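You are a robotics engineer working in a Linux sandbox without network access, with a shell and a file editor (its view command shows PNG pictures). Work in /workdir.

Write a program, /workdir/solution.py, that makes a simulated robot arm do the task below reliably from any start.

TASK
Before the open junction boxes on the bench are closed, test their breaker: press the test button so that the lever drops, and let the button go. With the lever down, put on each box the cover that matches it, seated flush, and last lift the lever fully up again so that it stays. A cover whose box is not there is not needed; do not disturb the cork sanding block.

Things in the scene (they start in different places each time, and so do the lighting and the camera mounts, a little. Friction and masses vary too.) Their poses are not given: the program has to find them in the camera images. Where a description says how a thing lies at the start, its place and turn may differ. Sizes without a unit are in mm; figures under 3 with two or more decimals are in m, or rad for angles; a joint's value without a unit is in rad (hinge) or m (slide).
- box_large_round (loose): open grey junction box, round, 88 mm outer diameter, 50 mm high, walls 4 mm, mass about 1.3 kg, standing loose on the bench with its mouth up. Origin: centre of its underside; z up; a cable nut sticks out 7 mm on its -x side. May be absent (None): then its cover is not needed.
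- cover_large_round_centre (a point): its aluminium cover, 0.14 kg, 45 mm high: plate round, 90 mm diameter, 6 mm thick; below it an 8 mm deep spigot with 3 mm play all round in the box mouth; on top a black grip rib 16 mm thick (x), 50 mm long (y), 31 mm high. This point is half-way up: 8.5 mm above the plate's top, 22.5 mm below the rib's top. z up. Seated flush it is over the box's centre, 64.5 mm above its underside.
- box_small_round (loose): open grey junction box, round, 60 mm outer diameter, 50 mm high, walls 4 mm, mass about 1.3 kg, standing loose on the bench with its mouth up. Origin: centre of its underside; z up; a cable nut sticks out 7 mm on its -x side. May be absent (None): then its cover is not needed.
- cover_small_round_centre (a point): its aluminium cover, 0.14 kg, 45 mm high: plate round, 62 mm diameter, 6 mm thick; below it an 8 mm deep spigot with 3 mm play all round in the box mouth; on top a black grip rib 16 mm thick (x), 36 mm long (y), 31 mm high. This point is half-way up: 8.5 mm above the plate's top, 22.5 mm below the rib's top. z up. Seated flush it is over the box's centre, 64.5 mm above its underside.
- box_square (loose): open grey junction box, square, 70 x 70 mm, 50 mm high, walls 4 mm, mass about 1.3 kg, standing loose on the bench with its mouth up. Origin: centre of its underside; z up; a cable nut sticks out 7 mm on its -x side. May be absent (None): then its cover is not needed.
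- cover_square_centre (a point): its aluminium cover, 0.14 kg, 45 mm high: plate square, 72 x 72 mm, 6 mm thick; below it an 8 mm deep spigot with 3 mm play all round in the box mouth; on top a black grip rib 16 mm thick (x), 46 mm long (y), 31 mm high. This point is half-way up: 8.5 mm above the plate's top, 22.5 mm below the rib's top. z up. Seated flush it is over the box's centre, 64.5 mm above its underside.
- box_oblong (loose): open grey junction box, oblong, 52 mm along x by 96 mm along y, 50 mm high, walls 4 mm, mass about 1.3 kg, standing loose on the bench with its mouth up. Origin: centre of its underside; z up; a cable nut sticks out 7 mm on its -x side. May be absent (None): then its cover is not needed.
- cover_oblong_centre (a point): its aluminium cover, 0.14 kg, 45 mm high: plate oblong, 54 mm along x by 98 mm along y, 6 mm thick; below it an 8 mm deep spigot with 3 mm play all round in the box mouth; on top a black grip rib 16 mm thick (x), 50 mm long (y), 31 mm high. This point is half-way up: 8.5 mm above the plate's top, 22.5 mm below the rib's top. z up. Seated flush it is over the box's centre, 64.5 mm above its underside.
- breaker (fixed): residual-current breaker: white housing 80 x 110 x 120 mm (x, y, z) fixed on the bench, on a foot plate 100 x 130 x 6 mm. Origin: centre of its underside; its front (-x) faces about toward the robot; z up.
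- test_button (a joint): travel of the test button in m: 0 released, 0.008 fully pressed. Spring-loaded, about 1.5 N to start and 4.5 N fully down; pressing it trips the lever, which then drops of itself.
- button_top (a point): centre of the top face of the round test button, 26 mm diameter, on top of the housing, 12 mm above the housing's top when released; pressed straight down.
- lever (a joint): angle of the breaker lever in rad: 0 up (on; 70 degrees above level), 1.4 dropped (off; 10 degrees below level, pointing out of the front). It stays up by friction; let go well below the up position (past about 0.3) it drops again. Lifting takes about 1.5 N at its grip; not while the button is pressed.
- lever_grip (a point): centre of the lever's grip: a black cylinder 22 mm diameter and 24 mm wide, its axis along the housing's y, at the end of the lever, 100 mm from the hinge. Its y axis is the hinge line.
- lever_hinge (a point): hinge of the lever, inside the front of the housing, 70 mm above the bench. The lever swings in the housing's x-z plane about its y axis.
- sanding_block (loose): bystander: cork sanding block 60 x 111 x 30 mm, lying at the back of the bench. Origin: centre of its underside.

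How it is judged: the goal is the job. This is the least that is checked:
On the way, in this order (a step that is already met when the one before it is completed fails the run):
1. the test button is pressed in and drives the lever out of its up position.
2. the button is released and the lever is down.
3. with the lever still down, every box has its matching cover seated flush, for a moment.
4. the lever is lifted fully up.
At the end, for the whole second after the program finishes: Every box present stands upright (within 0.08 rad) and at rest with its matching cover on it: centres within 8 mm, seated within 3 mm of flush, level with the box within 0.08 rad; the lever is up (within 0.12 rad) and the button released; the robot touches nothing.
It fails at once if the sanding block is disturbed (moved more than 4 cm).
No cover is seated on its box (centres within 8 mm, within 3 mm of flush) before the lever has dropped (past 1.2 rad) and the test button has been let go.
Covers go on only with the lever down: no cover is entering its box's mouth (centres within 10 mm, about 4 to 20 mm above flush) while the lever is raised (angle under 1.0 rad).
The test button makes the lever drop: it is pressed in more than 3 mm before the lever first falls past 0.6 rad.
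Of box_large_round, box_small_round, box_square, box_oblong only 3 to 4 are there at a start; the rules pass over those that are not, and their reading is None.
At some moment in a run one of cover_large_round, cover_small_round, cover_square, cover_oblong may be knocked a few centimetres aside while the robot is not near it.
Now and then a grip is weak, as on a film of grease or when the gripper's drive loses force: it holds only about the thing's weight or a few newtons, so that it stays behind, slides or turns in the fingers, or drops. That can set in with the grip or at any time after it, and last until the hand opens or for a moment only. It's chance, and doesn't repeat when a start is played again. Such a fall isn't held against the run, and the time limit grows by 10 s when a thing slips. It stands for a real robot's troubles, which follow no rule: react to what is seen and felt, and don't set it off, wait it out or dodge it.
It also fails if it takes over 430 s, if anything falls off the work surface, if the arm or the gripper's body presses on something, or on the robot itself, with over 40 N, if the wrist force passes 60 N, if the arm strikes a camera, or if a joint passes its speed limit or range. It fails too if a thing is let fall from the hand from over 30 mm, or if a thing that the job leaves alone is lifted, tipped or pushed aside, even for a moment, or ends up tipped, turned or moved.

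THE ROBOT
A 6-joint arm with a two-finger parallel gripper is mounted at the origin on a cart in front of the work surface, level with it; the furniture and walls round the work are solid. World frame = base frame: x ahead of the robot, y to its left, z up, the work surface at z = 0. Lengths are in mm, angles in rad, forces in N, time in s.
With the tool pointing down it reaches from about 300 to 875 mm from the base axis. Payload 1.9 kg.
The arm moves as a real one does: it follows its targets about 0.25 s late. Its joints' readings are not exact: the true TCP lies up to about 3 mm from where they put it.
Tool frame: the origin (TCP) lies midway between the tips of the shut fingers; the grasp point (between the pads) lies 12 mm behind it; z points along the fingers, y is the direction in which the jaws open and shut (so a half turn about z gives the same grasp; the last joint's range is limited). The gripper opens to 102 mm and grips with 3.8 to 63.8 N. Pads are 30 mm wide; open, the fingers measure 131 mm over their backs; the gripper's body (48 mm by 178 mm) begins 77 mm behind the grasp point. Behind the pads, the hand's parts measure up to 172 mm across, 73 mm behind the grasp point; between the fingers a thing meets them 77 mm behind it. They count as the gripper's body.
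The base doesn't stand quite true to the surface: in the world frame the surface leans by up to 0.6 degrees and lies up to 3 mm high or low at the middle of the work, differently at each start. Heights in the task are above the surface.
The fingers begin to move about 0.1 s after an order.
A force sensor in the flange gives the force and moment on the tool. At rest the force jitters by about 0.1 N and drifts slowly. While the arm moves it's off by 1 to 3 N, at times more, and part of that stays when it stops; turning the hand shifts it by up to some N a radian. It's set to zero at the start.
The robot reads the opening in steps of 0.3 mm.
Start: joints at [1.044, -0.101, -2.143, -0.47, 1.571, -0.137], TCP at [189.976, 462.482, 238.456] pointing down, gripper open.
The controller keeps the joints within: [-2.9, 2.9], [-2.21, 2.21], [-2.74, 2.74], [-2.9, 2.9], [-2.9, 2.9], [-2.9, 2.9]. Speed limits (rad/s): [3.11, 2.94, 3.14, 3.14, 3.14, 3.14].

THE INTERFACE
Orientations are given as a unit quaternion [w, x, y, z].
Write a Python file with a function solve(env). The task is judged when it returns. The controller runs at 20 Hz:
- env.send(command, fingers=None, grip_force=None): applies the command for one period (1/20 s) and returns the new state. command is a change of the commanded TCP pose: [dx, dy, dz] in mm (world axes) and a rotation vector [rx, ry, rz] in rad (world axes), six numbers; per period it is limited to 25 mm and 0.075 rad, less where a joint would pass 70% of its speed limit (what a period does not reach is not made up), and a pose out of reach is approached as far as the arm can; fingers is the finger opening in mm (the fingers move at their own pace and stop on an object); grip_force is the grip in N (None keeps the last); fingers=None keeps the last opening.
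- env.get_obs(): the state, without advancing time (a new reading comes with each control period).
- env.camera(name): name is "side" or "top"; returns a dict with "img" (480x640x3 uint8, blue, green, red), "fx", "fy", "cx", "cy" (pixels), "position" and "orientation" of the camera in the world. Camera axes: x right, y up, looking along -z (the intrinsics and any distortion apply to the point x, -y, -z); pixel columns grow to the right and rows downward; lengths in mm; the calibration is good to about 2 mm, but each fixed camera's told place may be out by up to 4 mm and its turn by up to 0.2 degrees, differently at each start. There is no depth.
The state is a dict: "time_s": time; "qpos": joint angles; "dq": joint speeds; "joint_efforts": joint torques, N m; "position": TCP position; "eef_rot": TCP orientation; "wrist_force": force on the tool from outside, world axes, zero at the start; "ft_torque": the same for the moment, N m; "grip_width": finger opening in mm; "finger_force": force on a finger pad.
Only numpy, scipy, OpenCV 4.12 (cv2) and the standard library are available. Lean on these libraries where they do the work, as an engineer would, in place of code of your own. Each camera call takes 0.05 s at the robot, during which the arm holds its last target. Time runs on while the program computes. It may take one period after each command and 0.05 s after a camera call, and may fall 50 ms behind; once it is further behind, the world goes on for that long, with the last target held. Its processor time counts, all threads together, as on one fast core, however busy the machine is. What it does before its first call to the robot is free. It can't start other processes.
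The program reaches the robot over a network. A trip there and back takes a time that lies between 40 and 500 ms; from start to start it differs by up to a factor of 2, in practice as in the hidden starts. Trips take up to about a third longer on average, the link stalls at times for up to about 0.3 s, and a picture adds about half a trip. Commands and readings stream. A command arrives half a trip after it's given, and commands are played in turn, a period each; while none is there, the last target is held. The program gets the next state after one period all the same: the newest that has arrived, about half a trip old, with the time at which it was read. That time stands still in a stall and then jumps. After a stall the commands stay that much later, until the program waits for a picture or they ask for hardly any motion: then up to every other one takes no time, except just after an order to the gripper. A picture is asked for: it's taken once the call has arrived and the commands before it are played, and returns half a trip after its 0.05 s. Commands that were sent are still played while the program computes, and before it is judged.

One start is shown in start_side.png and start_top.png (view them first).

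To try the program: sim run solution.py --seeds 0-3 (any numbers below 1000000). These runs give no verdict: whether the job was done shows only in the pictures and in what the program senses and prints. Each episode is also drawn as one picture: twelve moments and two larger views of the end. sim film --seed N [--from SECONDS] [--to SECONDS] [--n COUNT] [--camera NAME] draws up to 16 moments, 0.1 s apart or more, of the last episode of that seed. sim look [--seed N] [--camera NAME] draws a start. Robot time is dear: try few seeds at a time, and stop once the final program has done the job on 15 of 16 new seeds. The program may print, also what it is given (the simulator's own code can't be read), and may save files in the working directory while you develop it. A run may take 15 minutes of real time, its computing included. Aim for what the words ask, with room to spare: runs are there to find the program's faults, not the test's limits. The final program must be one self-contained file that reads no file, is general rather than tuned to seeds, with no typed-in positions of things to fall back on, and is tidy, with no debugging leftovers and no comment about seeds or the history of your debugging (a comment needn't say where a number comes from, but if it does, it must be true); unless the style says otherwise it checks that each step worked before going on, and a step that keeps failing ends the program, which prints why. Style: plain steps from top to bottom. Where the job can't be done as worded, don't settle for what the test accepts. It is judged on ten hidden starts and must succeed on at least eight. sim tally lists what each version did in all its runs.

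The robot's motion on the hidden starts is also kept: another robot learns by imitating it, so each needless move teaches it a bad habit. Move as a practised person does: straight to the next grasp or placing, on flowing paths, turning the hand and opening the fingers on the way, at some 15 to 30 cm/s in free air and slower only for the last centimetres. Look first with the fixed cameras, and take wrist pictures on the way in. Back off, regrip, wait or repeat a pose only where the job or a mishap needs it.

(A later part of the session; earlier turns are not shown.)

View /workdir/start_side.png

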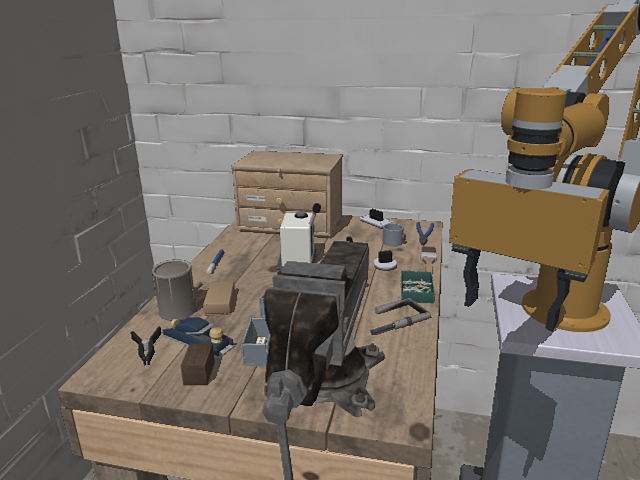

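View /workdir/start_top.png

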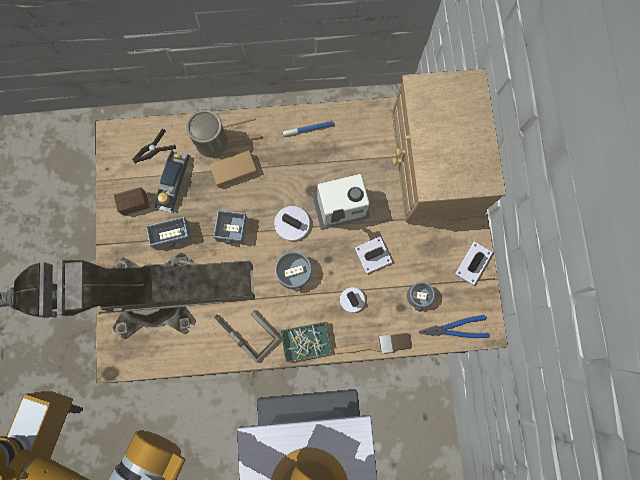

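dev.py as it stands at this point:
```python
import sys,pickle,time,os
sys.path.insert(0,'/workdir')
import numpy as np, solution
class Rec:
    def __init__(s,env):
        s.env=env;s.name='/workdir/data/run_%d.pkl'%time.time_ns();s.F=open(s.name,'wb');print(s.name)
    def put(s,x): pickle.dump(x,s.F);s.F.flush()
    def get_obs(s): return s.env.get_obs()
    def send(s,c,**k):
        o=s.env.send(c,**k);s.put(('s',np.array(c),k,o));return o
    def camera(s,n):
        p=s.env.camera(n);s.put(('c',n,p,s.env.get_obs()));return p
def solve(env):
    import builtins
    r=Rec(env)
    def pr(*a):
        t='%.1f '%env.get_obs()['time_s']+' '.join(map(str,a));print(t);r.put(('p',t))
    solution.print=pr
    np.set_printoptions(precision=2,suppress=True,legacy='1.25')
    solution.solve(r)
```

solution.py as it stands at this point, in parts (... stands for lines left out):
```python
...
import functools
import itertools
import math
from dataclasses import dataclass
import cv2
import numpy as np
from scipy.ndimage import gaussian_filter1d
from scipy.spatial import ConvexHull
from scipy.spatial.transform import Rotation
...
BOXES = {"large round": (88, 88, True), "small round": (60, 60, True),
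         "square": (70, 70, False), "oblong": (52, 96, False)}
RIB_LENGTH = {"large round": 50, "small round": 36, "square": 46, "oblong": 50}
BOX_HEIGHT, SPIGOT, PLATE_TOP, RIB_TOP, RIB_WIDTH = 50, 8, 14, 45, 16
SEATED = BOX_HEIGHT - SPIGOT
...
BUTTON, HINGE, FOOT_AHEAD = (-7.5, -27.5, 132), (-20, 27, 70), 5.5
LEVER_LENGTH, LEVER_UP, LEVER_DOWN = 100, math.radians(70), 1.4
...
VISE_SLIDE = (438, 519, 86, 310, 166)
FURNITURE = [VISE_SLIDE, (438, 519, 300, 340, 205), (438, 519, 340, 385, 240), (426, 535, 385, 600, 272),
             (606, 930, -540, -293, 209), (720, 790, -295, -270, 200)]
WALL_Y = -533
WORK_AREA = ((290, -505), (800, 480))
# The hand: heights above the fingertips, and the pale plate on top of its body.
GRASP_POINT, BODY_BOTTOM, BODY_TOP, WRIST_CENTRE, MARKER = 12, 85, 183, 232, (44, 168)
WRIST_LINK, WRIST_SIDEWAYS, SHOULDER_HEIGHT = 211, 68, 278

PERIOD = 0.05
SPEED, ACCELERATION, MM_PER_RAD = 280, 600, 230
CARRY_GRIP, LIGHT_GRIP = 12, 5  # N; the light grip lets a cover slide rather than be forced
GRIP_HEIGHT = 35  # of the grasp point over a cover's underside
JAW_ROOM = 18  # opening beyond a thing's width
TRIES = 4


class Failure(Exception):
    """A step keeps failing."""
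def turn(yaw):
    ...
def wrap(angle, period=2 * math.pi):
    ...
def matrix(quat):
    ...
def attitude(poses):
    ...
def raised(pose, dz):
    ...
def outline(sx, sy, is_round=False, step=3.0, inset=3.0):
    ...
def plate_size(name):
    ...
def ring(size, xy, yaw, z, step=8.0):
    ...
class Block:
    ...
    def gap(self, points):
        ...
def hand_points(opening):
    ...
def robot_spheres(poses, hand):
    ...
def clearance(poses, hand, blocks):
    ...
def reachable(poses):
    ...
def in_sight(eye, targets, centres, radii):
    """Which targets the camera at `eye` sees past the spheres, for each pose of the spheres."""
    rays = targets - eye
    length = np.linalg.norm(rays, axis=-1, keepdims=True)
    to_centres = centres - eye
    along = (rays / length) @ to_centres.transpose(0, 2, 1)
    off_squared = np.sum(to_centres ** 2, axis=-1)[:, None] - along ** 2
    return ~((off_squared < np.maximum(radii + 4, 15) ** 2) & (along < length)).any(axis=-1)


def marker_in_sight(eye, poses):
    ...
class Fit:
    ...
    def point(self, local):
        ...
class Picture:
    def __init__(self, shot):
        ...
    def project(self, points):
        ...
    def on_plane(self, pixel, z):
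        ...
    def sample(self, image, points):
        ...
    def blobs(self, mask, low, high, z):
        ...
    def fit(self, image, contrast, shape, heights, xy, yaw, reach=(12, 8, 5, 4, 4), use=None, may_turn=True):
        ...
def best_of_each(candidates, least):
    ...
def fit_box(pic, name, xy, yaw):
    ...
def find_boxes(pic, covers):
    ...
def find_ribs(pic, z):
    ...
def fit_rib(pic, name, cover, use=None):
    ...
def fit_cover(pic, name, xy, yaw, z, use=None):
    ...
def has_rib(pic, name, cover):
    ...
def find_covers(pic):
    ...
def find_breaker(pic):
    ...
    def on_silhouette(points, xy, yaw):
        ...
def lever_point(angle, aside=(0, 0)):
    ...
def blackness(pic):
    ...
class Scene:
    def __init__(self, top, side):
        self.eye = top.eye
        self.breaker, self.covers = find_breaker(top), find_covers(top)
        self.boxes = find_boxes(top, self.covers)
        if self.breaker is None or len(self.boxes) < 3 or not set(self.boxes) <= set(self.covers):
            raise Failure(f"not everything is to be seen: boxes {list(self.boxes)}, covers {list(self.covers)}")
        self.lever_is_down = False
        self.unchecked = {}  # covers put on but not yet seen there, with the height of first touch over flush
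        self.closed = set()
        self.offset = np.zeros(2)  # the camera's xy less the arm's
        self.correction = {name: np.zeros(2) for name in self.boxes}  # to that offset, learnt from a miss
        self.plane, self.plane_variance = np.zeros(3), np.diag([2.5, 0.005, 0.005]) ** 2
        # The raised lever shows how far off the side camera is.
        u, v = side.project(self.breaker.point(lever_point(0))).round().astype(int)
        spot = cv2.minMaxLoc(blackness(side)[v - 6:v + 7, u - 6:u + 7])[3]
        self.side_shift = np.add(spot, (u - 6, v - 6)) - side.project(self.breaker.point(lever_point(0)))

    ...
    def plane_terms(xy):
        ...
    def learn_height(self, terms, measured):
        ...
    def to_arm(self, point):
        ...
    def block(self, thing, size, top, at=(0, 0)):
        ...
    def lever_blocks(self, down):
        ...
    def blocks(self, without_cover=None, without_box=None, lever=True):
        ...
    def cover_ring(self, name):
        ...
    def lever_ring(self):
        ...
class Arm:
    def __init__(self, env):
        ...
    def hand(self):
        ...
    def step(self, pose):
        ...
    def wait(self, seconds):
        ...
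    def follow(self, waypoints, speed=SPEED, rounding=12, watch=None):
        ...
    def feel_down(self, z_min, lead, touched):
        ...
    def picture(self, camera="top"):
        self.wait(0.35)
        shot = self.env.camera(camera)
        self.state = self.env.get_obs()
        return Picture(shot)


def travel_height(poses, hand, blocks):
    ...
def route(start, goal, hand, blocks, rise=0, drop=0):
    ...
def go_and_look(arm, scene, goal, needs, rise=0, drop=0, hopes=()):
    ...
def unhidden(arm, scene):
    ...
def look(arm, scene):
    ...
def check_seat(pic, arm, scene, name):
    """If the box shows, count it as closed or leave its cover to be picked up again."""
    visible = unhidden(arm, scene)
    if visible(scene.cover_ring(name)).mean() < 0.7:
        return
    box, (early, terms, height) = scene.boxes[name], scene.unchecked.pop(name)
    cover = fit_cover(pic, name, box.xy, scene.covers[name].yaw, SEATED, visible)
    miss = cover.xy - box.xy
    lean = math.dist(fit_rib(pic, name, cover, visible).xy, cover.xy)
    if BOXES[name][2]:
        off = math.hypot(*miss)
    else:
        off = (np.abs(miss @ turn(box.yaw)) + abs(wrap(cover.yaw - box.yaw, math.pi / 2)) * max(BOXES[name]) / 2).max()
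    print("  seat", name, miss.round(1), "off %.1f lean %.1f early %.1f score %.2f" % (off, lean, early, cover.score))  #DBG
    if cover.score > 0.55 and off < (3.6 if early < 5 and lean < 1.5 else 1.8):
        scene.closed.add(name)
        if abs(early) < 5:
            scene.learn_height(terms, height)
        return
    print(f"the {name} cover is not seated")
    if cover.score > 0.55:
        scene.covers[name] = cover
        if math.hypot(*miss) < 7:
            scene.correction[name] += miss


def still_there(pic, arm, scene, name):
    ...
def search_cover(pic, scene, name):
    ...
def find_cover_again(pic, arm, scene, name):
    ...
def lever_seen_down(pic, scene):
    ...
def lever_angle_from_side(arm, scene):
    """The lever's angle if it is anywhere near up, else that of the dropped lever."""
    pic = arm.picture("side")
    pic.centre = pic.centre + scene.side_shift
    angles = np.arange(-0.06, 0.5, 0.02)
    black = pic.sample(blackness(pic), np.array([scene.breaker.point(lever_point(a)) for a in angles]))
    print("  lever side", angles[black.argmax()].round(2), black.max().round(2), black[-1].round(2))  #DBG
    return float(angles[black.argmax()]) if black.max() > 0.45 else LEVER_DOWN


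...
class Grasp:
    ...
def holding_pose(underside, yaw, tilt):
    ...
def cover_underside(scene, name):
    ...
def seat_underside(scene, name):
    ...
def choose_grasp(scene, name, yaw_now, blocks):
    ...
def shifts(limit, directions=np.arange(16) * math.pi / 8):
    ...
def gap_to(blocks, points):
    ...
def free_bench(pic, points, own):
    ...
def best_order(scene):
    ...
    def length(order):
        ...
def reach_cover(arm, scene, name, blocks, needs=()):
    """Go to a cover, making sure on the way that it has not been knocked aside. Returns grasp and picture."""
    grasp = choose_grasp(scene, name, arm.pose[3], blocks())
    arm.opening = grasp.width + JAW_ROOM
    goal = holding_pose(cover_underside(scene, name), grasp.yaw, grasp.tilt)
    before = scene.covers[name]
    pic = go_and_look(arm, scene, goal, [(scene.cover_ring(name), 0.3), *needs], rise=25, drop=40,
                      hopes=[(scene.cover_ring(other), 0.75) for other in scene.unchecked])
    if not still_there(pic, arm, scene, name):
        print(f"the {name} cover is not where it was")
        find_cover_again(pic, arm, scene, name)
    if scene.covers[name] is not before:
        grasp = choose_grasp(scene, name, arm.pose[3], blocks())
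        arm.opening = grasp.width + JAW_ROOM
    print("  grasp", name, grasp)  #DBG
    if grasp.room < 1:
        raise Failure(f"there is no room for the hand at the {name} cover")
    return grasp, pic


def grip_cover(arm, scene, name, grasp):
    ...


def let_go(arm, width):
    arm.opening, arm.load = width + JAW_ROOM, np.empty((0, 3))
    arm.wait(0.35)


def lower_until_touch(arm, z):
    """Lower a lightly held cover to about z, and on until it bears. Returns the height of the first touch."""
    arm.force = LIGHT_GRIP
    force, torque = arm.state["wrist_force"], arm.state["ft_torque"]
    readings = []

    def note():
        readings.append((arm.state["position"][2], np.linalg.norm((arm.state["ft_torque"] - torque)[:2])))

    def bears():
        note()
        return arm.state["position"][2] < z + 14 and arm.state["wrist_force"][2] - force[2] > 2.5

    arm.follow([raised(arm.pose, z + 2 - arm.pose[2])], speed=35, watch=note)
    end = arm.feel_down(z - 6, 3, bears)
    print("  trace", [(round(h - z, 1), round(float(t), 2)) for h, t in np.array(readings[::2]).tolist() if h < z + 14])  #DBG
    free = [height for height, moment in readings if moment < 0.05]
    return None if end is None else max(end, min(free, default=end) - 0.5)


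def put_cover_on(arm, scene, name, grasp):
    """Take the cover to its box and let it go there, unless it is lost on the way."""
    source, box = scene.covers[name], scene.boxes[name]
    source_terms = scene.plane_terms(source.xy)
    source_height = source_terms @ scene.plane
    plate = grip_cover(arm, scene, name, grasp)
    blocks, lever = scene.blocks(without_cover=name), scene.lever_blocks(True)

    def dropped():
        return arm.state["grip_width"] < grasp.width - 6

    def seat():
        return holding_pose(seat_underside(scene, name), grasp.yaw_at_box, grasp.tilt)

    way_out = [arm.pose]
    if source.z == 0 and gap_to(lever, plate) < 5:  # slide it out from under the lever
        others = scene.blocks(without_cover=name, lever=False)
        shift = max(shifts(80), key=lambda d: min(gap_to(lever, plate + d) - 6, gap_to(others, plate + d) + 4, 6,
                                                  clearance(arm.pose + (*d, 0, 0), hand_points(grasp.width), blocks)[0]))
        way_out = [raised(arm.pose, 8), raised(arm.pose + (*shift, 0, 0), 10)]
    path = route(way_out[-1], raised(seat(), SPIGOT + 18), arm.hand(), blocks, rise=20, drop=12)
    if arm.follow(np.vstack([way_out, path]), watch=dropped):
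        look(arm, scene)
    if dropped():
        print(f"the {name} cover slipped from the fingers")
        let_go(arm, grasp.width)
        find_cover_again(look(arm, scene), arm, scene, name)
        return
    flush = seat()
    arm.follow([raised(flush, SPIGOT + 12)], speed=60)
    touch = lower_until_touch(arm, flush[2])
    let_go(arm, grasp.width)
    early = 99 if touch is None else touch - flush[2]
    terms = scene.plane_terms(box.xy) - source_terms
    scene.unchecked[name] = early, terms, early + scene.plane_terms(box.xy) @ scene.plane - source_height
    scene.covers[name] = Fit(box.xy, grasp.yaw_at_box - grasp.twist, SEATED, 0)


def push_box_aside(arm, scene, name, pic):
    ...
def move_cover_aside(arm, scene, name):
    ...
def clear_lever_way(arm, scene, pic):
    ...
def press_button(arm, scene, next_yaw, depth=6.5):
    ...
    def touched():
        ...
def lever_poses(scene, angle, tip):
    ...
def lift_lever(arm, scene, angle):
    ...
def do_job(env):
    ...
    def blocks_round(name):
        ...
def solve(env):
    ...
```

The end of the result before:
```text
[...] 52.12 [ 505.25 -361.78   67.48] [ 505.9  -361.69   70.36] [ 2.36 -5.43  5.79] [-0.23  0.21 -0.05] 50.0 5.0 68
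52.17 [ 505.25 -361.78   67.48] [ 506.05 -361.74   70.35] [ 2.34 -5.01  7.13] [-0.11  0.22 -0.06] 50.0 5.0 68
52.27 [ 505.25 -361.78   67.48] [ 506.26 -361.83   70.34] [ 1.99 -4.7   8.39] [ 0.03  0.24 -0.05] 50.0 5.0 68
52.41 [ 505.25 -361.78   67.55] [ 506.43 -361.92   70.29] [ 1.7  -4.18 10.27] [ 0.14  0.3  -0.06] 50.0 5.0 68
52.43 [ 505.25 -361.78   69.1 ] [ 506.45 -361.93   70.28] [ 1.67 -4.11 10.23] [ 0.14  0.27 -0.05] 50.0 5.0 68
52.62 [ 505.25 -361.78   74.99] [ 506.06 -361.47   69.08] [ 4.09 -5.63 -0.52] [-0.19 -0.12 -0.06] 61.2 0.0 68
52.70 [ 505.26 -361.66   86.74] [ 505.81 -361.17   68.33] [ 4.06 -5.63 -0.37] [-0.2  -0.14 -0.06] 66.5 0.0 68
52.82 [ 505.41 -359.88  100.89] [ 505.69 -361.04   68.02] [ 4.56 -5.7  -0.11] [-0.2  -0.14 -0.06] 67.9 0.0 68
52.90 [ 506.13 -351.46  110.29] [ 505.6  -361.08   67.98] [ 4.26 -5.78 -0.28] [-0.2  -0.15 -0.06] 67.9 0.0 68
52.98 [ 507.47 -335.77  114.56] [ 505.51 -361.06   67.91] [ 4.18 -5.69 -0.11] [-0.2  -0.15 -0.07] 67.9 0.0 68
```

```bash
cd /workdir; cat > ed.py <<'E'
class Ed:
    def __init__(s): s.s=open('/workdir/solution.py').read()
    def r(s,a,b):
        assert s.s.count(a)==1,(s.s.count(a),a); s.s=s.s.replace(a,b)
    def cut(s,a,b,new):
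        i=s.s.index(a);j=s.s.index(b,i);s.s=s.s[:i]+new+s.s[j:]
    def w(s): open('/workdir/solution.py','w').write(s.s)
E
python3 - <<'E'
from ed import *
e=Ed()
e.r('''        self.wait(0.35)
        shot = self.env.camera(camera)
''','''        """Take a picture once the arm has caught up with its commands."""
        self.wait(0.6)
        for _ in range(30):
            if math.dist(self.state["position"], self.pose[:3]) < 4:
                break
            self.step(self.pose)
        shot = self.env.camera(camera)
''')
e.r("GRIP_HEIGHT = 35","GRIP_HEIGHT = 36")
e.cut("def lower_until_touch","def put_cover_on",'''def lower_until_it_bears(arm, flush):
    """Lower a lightly held cover to the pose `flush`, and on if need be. Returns the height at which it bore."""
    arm.force = LIGHT_GRIP
    free, contacts = arm.state["wrist_force"][2], []

    def bears():
        z = arm.state["position"][2]
        if z < flush[2] + 14 and arm.state["wrist_force"][2] > free + 2.5:
            contacts.append(z)
        return bool(contacts)

    arm.follow([raised(flush, SPIGOT + 12), raised(flush, -2.5)], speed=35, rounding=3, watch=bears)
    arm.feel_down(flush[2] - 8, 4.5, bears)
    return contacts[0] if contacts else None


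''')
e.r('''    def dropped():
        return arm.state["grip_width"] < grasp.width - 6
''','''    grip_z, read_z = arm.pose[2], []

    def dropped():
        if abs(arm.state["grip_width"] - grasp.width) < 3:
            read_z.append(arm.state["position"][2])
        return arm.state["grip_width"] < grasp.width - 6
''')
e.r('''    flush = seat()
    arm.follow([raised(flush, SPIGOT + 12)], speed=60)
    touch = lower_until_touch(arm, flush[2])
''','''    flush = raised(seat(), np.clip(min(read_z, default=grip_z) - grip_z, -1, 3))
    touch = lower_until_it_bears(arm, flush)
''')
e.r('''    lean = math.dist(fit_rib(pic, name, cover, visible).xy, cover.xy)
''','')
e.r('"off %.1f lean %.1f early %.1f score %.2f" % (off, lean, early','"off %.1f early %.1f score %.2f" % (off, early')
e.r("(3.6 if early < 5 and lean < 1.5 else 1.8)","(3.5 if early < 3 else 2.2)")
e.r("if abs(early) < 5:","if abs(early) < 7:")
e.r("with the height of first touch over flush","with what was felt of their height")
e.r("(scene.cover_ring(name), 0.3)","(scene.cover_ring(name), 0.22)")
e.r("np.maximum(radii + 4, 15)","np.maximum(radii + 4, 12)")
e.r("        spot = cv2.minMaxLoc(blackness(side)[v - 6:v + 7, u - 6:u + 7])[3]\n","        _, self.grip_blackness, _, spot = cv2.minMaxLoc(blackness(side)[v - 6:v + 7, u - 6:u + 7])\n")
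e.r("black.max() > 0.45","black.max() > 0.8 * scene.grip_blackness")
e.r("black[-1].round(2))","black[-1].round(2), scene.grip_blackness, scene.side_shift)")
e.w()
E
sim run dev.py --seeds 1-4
```

```text
seed 1: ran (60.64 s, 0.3 s of it while the program computed)
  peaks (forces smoothed over 0.04 s; joint_speed as a share of its limit): {'wrist_N': 10.4, 'joint_speed': 0.37}
  printed:
    /workdir/data/run_1799216476466860524.pkl
    6.9   button 0.7808996647430604
    10.7   marker [-0.9  3. ] 1.0 95 [ 580.28 -180.07  118.44    0.59    0.  ]
    10.7   there oblong [-0.1  0.1] 1.0
    10.7   grasp oblong Grasp(width=16, twist=1.5707963267948966, tilt=0, yaw=0.5810846028862975, yaw_at_box=1.6229884274520474, room=22.5630965557974)
    10.7   lever down 0.15 -0.04
    16.1   marker [-1.9  2.7] 1.0 124 [ 421.95 -421.29   92.68    1.62    0.  ]
    20.9   marker [-1.5  3. ] 1.0 56 [ 428.61 -310.5    70.      0.86    0.  ]
    20.9   there large round [ 0.1 -0.6] 1.0
    20.9   grasp large round Grasp(width=16, twist=1.5707963267948963, tilt=0, yaw=0.8593650795532426, yaw_at_box=0.8593650795532428, room=28.47546598020587)
    25.6   marker [-1.3  3.5] 1.0 94 [455.4  -68.89  92.61   0.86   0.  ]
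    25.6   seat oblong [0.9 1. ] off 1.4 early 1.1 score 0.90
    30.6   marker [-1.8  3.4] 1.0 133 [ 433.26 -140.99  112.48    0.03    0.  ]
    30.6   there small round [-0.2  0.6] 1.0
    30.6   grasp small round Grasp(width=16, twist=-1.5707963267948966, tilt=0, yaw=-0.6627949457688365, yaw_at_box=-0.6627949457688362, room=32.058834137641774)
    36.9   marker [-0.2  4.6] 1.0 101 [670.19 163.2   91.9   -0.66   0.  ]
    36.9   seat large round [-0.5  0.4] off 0.6 early -0.7 score 1.00
    42.0   marker [-0.4  4.3] 1.0 55 [652.44  25.56  74.13  -1.89   0.  ]
    42.0   seat small round [0.7 0.1] off 0.7 early 2.2 score 0.97
    42.0   there square [0.2 0.2] 1.0
    42.0   grasp square Grasp(width=16, twist=-1.5707963267948966, tilt=0, yaw=-1.9452403184919684, yaw_at_box=-1.6462091186934837, room=30.134396024114146)
    47.1   marker [0.1 5.6] 1.0 79 [624.77 340.51  92.15  -1.65   0.  ]
    53.2   marker [-1.1  3.9] 1.0 136 [545.49 -91.17  95.54   0.02   0.  ]
    53.2   seat square [-1.9  2.9] off 2.9 early 0.7 score 0.91
    53.2   lever tip -11
    59.1   lever side 0.0 0.72 0.12 0.7166105508804321 [-0.17 -0.15]
    59.1 done: the breaker is tested, all boxes are closed and the lever is up
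seed 2: stopped at 25.37 s: the force at the wrist passed 60 N (25.37 s, 0.38 s of it while the program computed)
  peaks (forces smoothed over 0.04 s; joint_speed as a share of its limit): {'wrist_N': 61.4, 'joint_speed': 0.33}
  printed:
    /workdir/data/run_1799216476190282342.pkl
    6.6   button 0.3740850870701138
    10.6   marker [ 4.9 -0.8] 1.0 74 [ 502.22 -209.17   70.      0.76    0.  ]
    10.6   there oblong [0.2 0.2] 1.0
    10.6   grasp oblong Grasp(width=50, twist=-1.1102230246251565e-16, tilt=0, yaw=0.7620577488750699, yaw_at_box=0.3522928523644606, room=16.122390755578152)
    10.6   lever down 0.2 -0.04
    15.9   marker [6.1 1.1] 1.0 135 [651.96  88.24  92.29   0.35   0.  ]
    21.1   marker [4.6 0.6] 1.0 137 [456.69 -79.77  87.36  -0.74   0.  ]
    21.1   seat oblong [-0.7  0.4] off 0.8 early 2.4 score 0.54
    21.1 the oblong cover is not seated
    21.1   there small round [-0.4 -1.2] 0.41
    21.1 the small round cover is not where it was
    23.5   marker [4.5 1.1] 1.0 125 [391.69  32.81 101.    -0.74   0.  ]
    23.5   grasp small round Grasp(width=16, twist=-1.5707963267948966, tilt=0, yaw=-1.019189192330745, yaw_at_box=-1.0191891923307448, room=50.8158566451753)
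seed 3: ran (49.94 s, 0.34 s of it while the program computed)
  peaks (forces smoothed over 0.04 s; joint_speed as a share of its limit): {'wrist_N': 9.95, 'joint_speed': 0.27}
  printed:
    /workdir/data/run_1799216476338594633.pkl
    6.9   button -0.404421241133889
    10.9   marker [ 2.9 -3.9] 1.0 53 [ 487.29 -175.67  102.29    1.08    0.  ]
    10.9   there large round [-0.8  0.6] 1.0
    10.9   grasp large round Grasp(width=16, twist=1.5707963267948966, tilt=0, yaw=1.0456340652479237, yaw_at_box=1.0456340652479237, room=50.90369320302168)
    10.9   lever down 0.25 -0.04
    16.1   marker [ 2.6 -2.5] 1.0 91 [638.98  73.12  91.68   1.05   0.  ]
    21.0   marker [ 2.  -1.5] 1.0 135 [626.15 294.59  70.     0.59   0.  ]
    21.0   seat large round [0.1 0. ] off 0.1 early 2.9 score 0.99
    21.0   there oblong [0.5 0.1] 1.0
    21.0   grasp oblong Grasp(width=16, twist=1.5707963267948966, tilt=0, yaw=0.5891621090295103, yaw_at_box=-1.021656262724159, room=30.458342348214018)
    27.4   marker [ 1.3 -4.9] 1.0 137 [ 400.24 -293.88   89.86   -1.02    0.  ]
    31.9   marker [ 1.7 -4.9] 1.0 133 [ 485.23 -276.13   90.98   -1.07    0.  ]
    31.9   there square [ 0.5 -0. ] 1.0
    31.9   grasp square Grasp(width=16, twist=-1.5707963267948966, tilt=0, yaw=-1.0865451410453848, yaw_at_box=-1.6751345136280609, room=24.743043253867334)
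    36.7   marker [ 2. -6.] 1.0 110 [ 462.12 -425.54   89.4    -1.68    0.  ]
    42.6   marker [ 2.  -3.8] 1.0 135 [ 553.48 -105.08   94.65    0.02    0.  ]
    42.6   seat oblong [0.5 3.9] off 3.2 early -0.7 score 1.00
    42.6   seat square [ 0.3 -0.6] off 0.8 early 0.2 score 0.87
    42.6   lever tip -11
    48.5   lever side -0.02 0.68 0.09 0.6519532203674316 [1.46 0.92]
    48.5 done: the breaker is tested, all boxes are closed and the lever is up
seed 4: stopped at 36.18 s: the force at the wrist passed 60 N (36.18 s, 0.38 s of it while the program computed)
  peaks (forces smoothed over 0.04 s; joint_speed as a share of its limit): {'wrist_N': 61.17, 'joint_speed': 0.31}
  printed:
    /workdir/data/run_1799216476178753560.pkl
    7.0   button 4.009243086898209
    11.6   marker [-4.2  0.3] 1.0 135 [ 523.13 -374.57  188.72   -1.01    0.1 ]
    11.6   there small round [ 0.  -0.9] 1.0
    11.6   grasp small round Grasp(width=36, twist=0.0, tilt=0.15, yaw=-1.0206024527503763, yaw_at_box=-1.0206024527503763, room=17.629017214757482)
    11.6   lever down 0.21 -0.04
    18.5   marker [-2.4  0.4] 1.0 89 [714.1   83.51  95.25  -1.02   0.15]
    23.5   marker [-2.7  0.7] 1.0 115 [668.64 106.91 109.25  -0.51   0.08]
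    23.5   there oblong [0.8 0.5] 1.0
    23.5   grasp oblong Grasp(width=50, twist=-5.551115123125783e-17, tilt=0, yaw=0.12023541089025502, yaw_at_box=-0.0006236363233220743, room=24.159764227134914)
    28.6   marker [-1.8  0.4] 1.0 125 [635.08 257.51  94.72  -0.     0.  ]
    28.6   seat small round [ 0.3 -2. ] off 2.0 early -1.5 score 1.00
    34.5   marker [-3.2  0.7] 1.0 137 [ 455.96 -112.88  117.25   -0.54    0.  ]
    34.5   seat oblong [-0.3  0.1] off 0.7 early 0.8 score 0.43
    34.5 the oblong cover is not seated
    34.5   there square [0.  0.1] 0.96
    34.5   grasp square Grasp(width=16, twist=-1.5707963267948963, tilt=0, yaw=-0.6484433127404747, yaw_at_box=0.08195168513116702, room=60.18486545589883)
seed 1 drawn, picture: /workdir/pics/film_11_1.png
seed 2 drawn, picture: /workdir/pics/film_11_2.png
seed 3 drawn, picture: /workdir/pics/film_11_3.png
seed 4 drawn, picture: /workdir/pics/film_11_4.png
4 run
```

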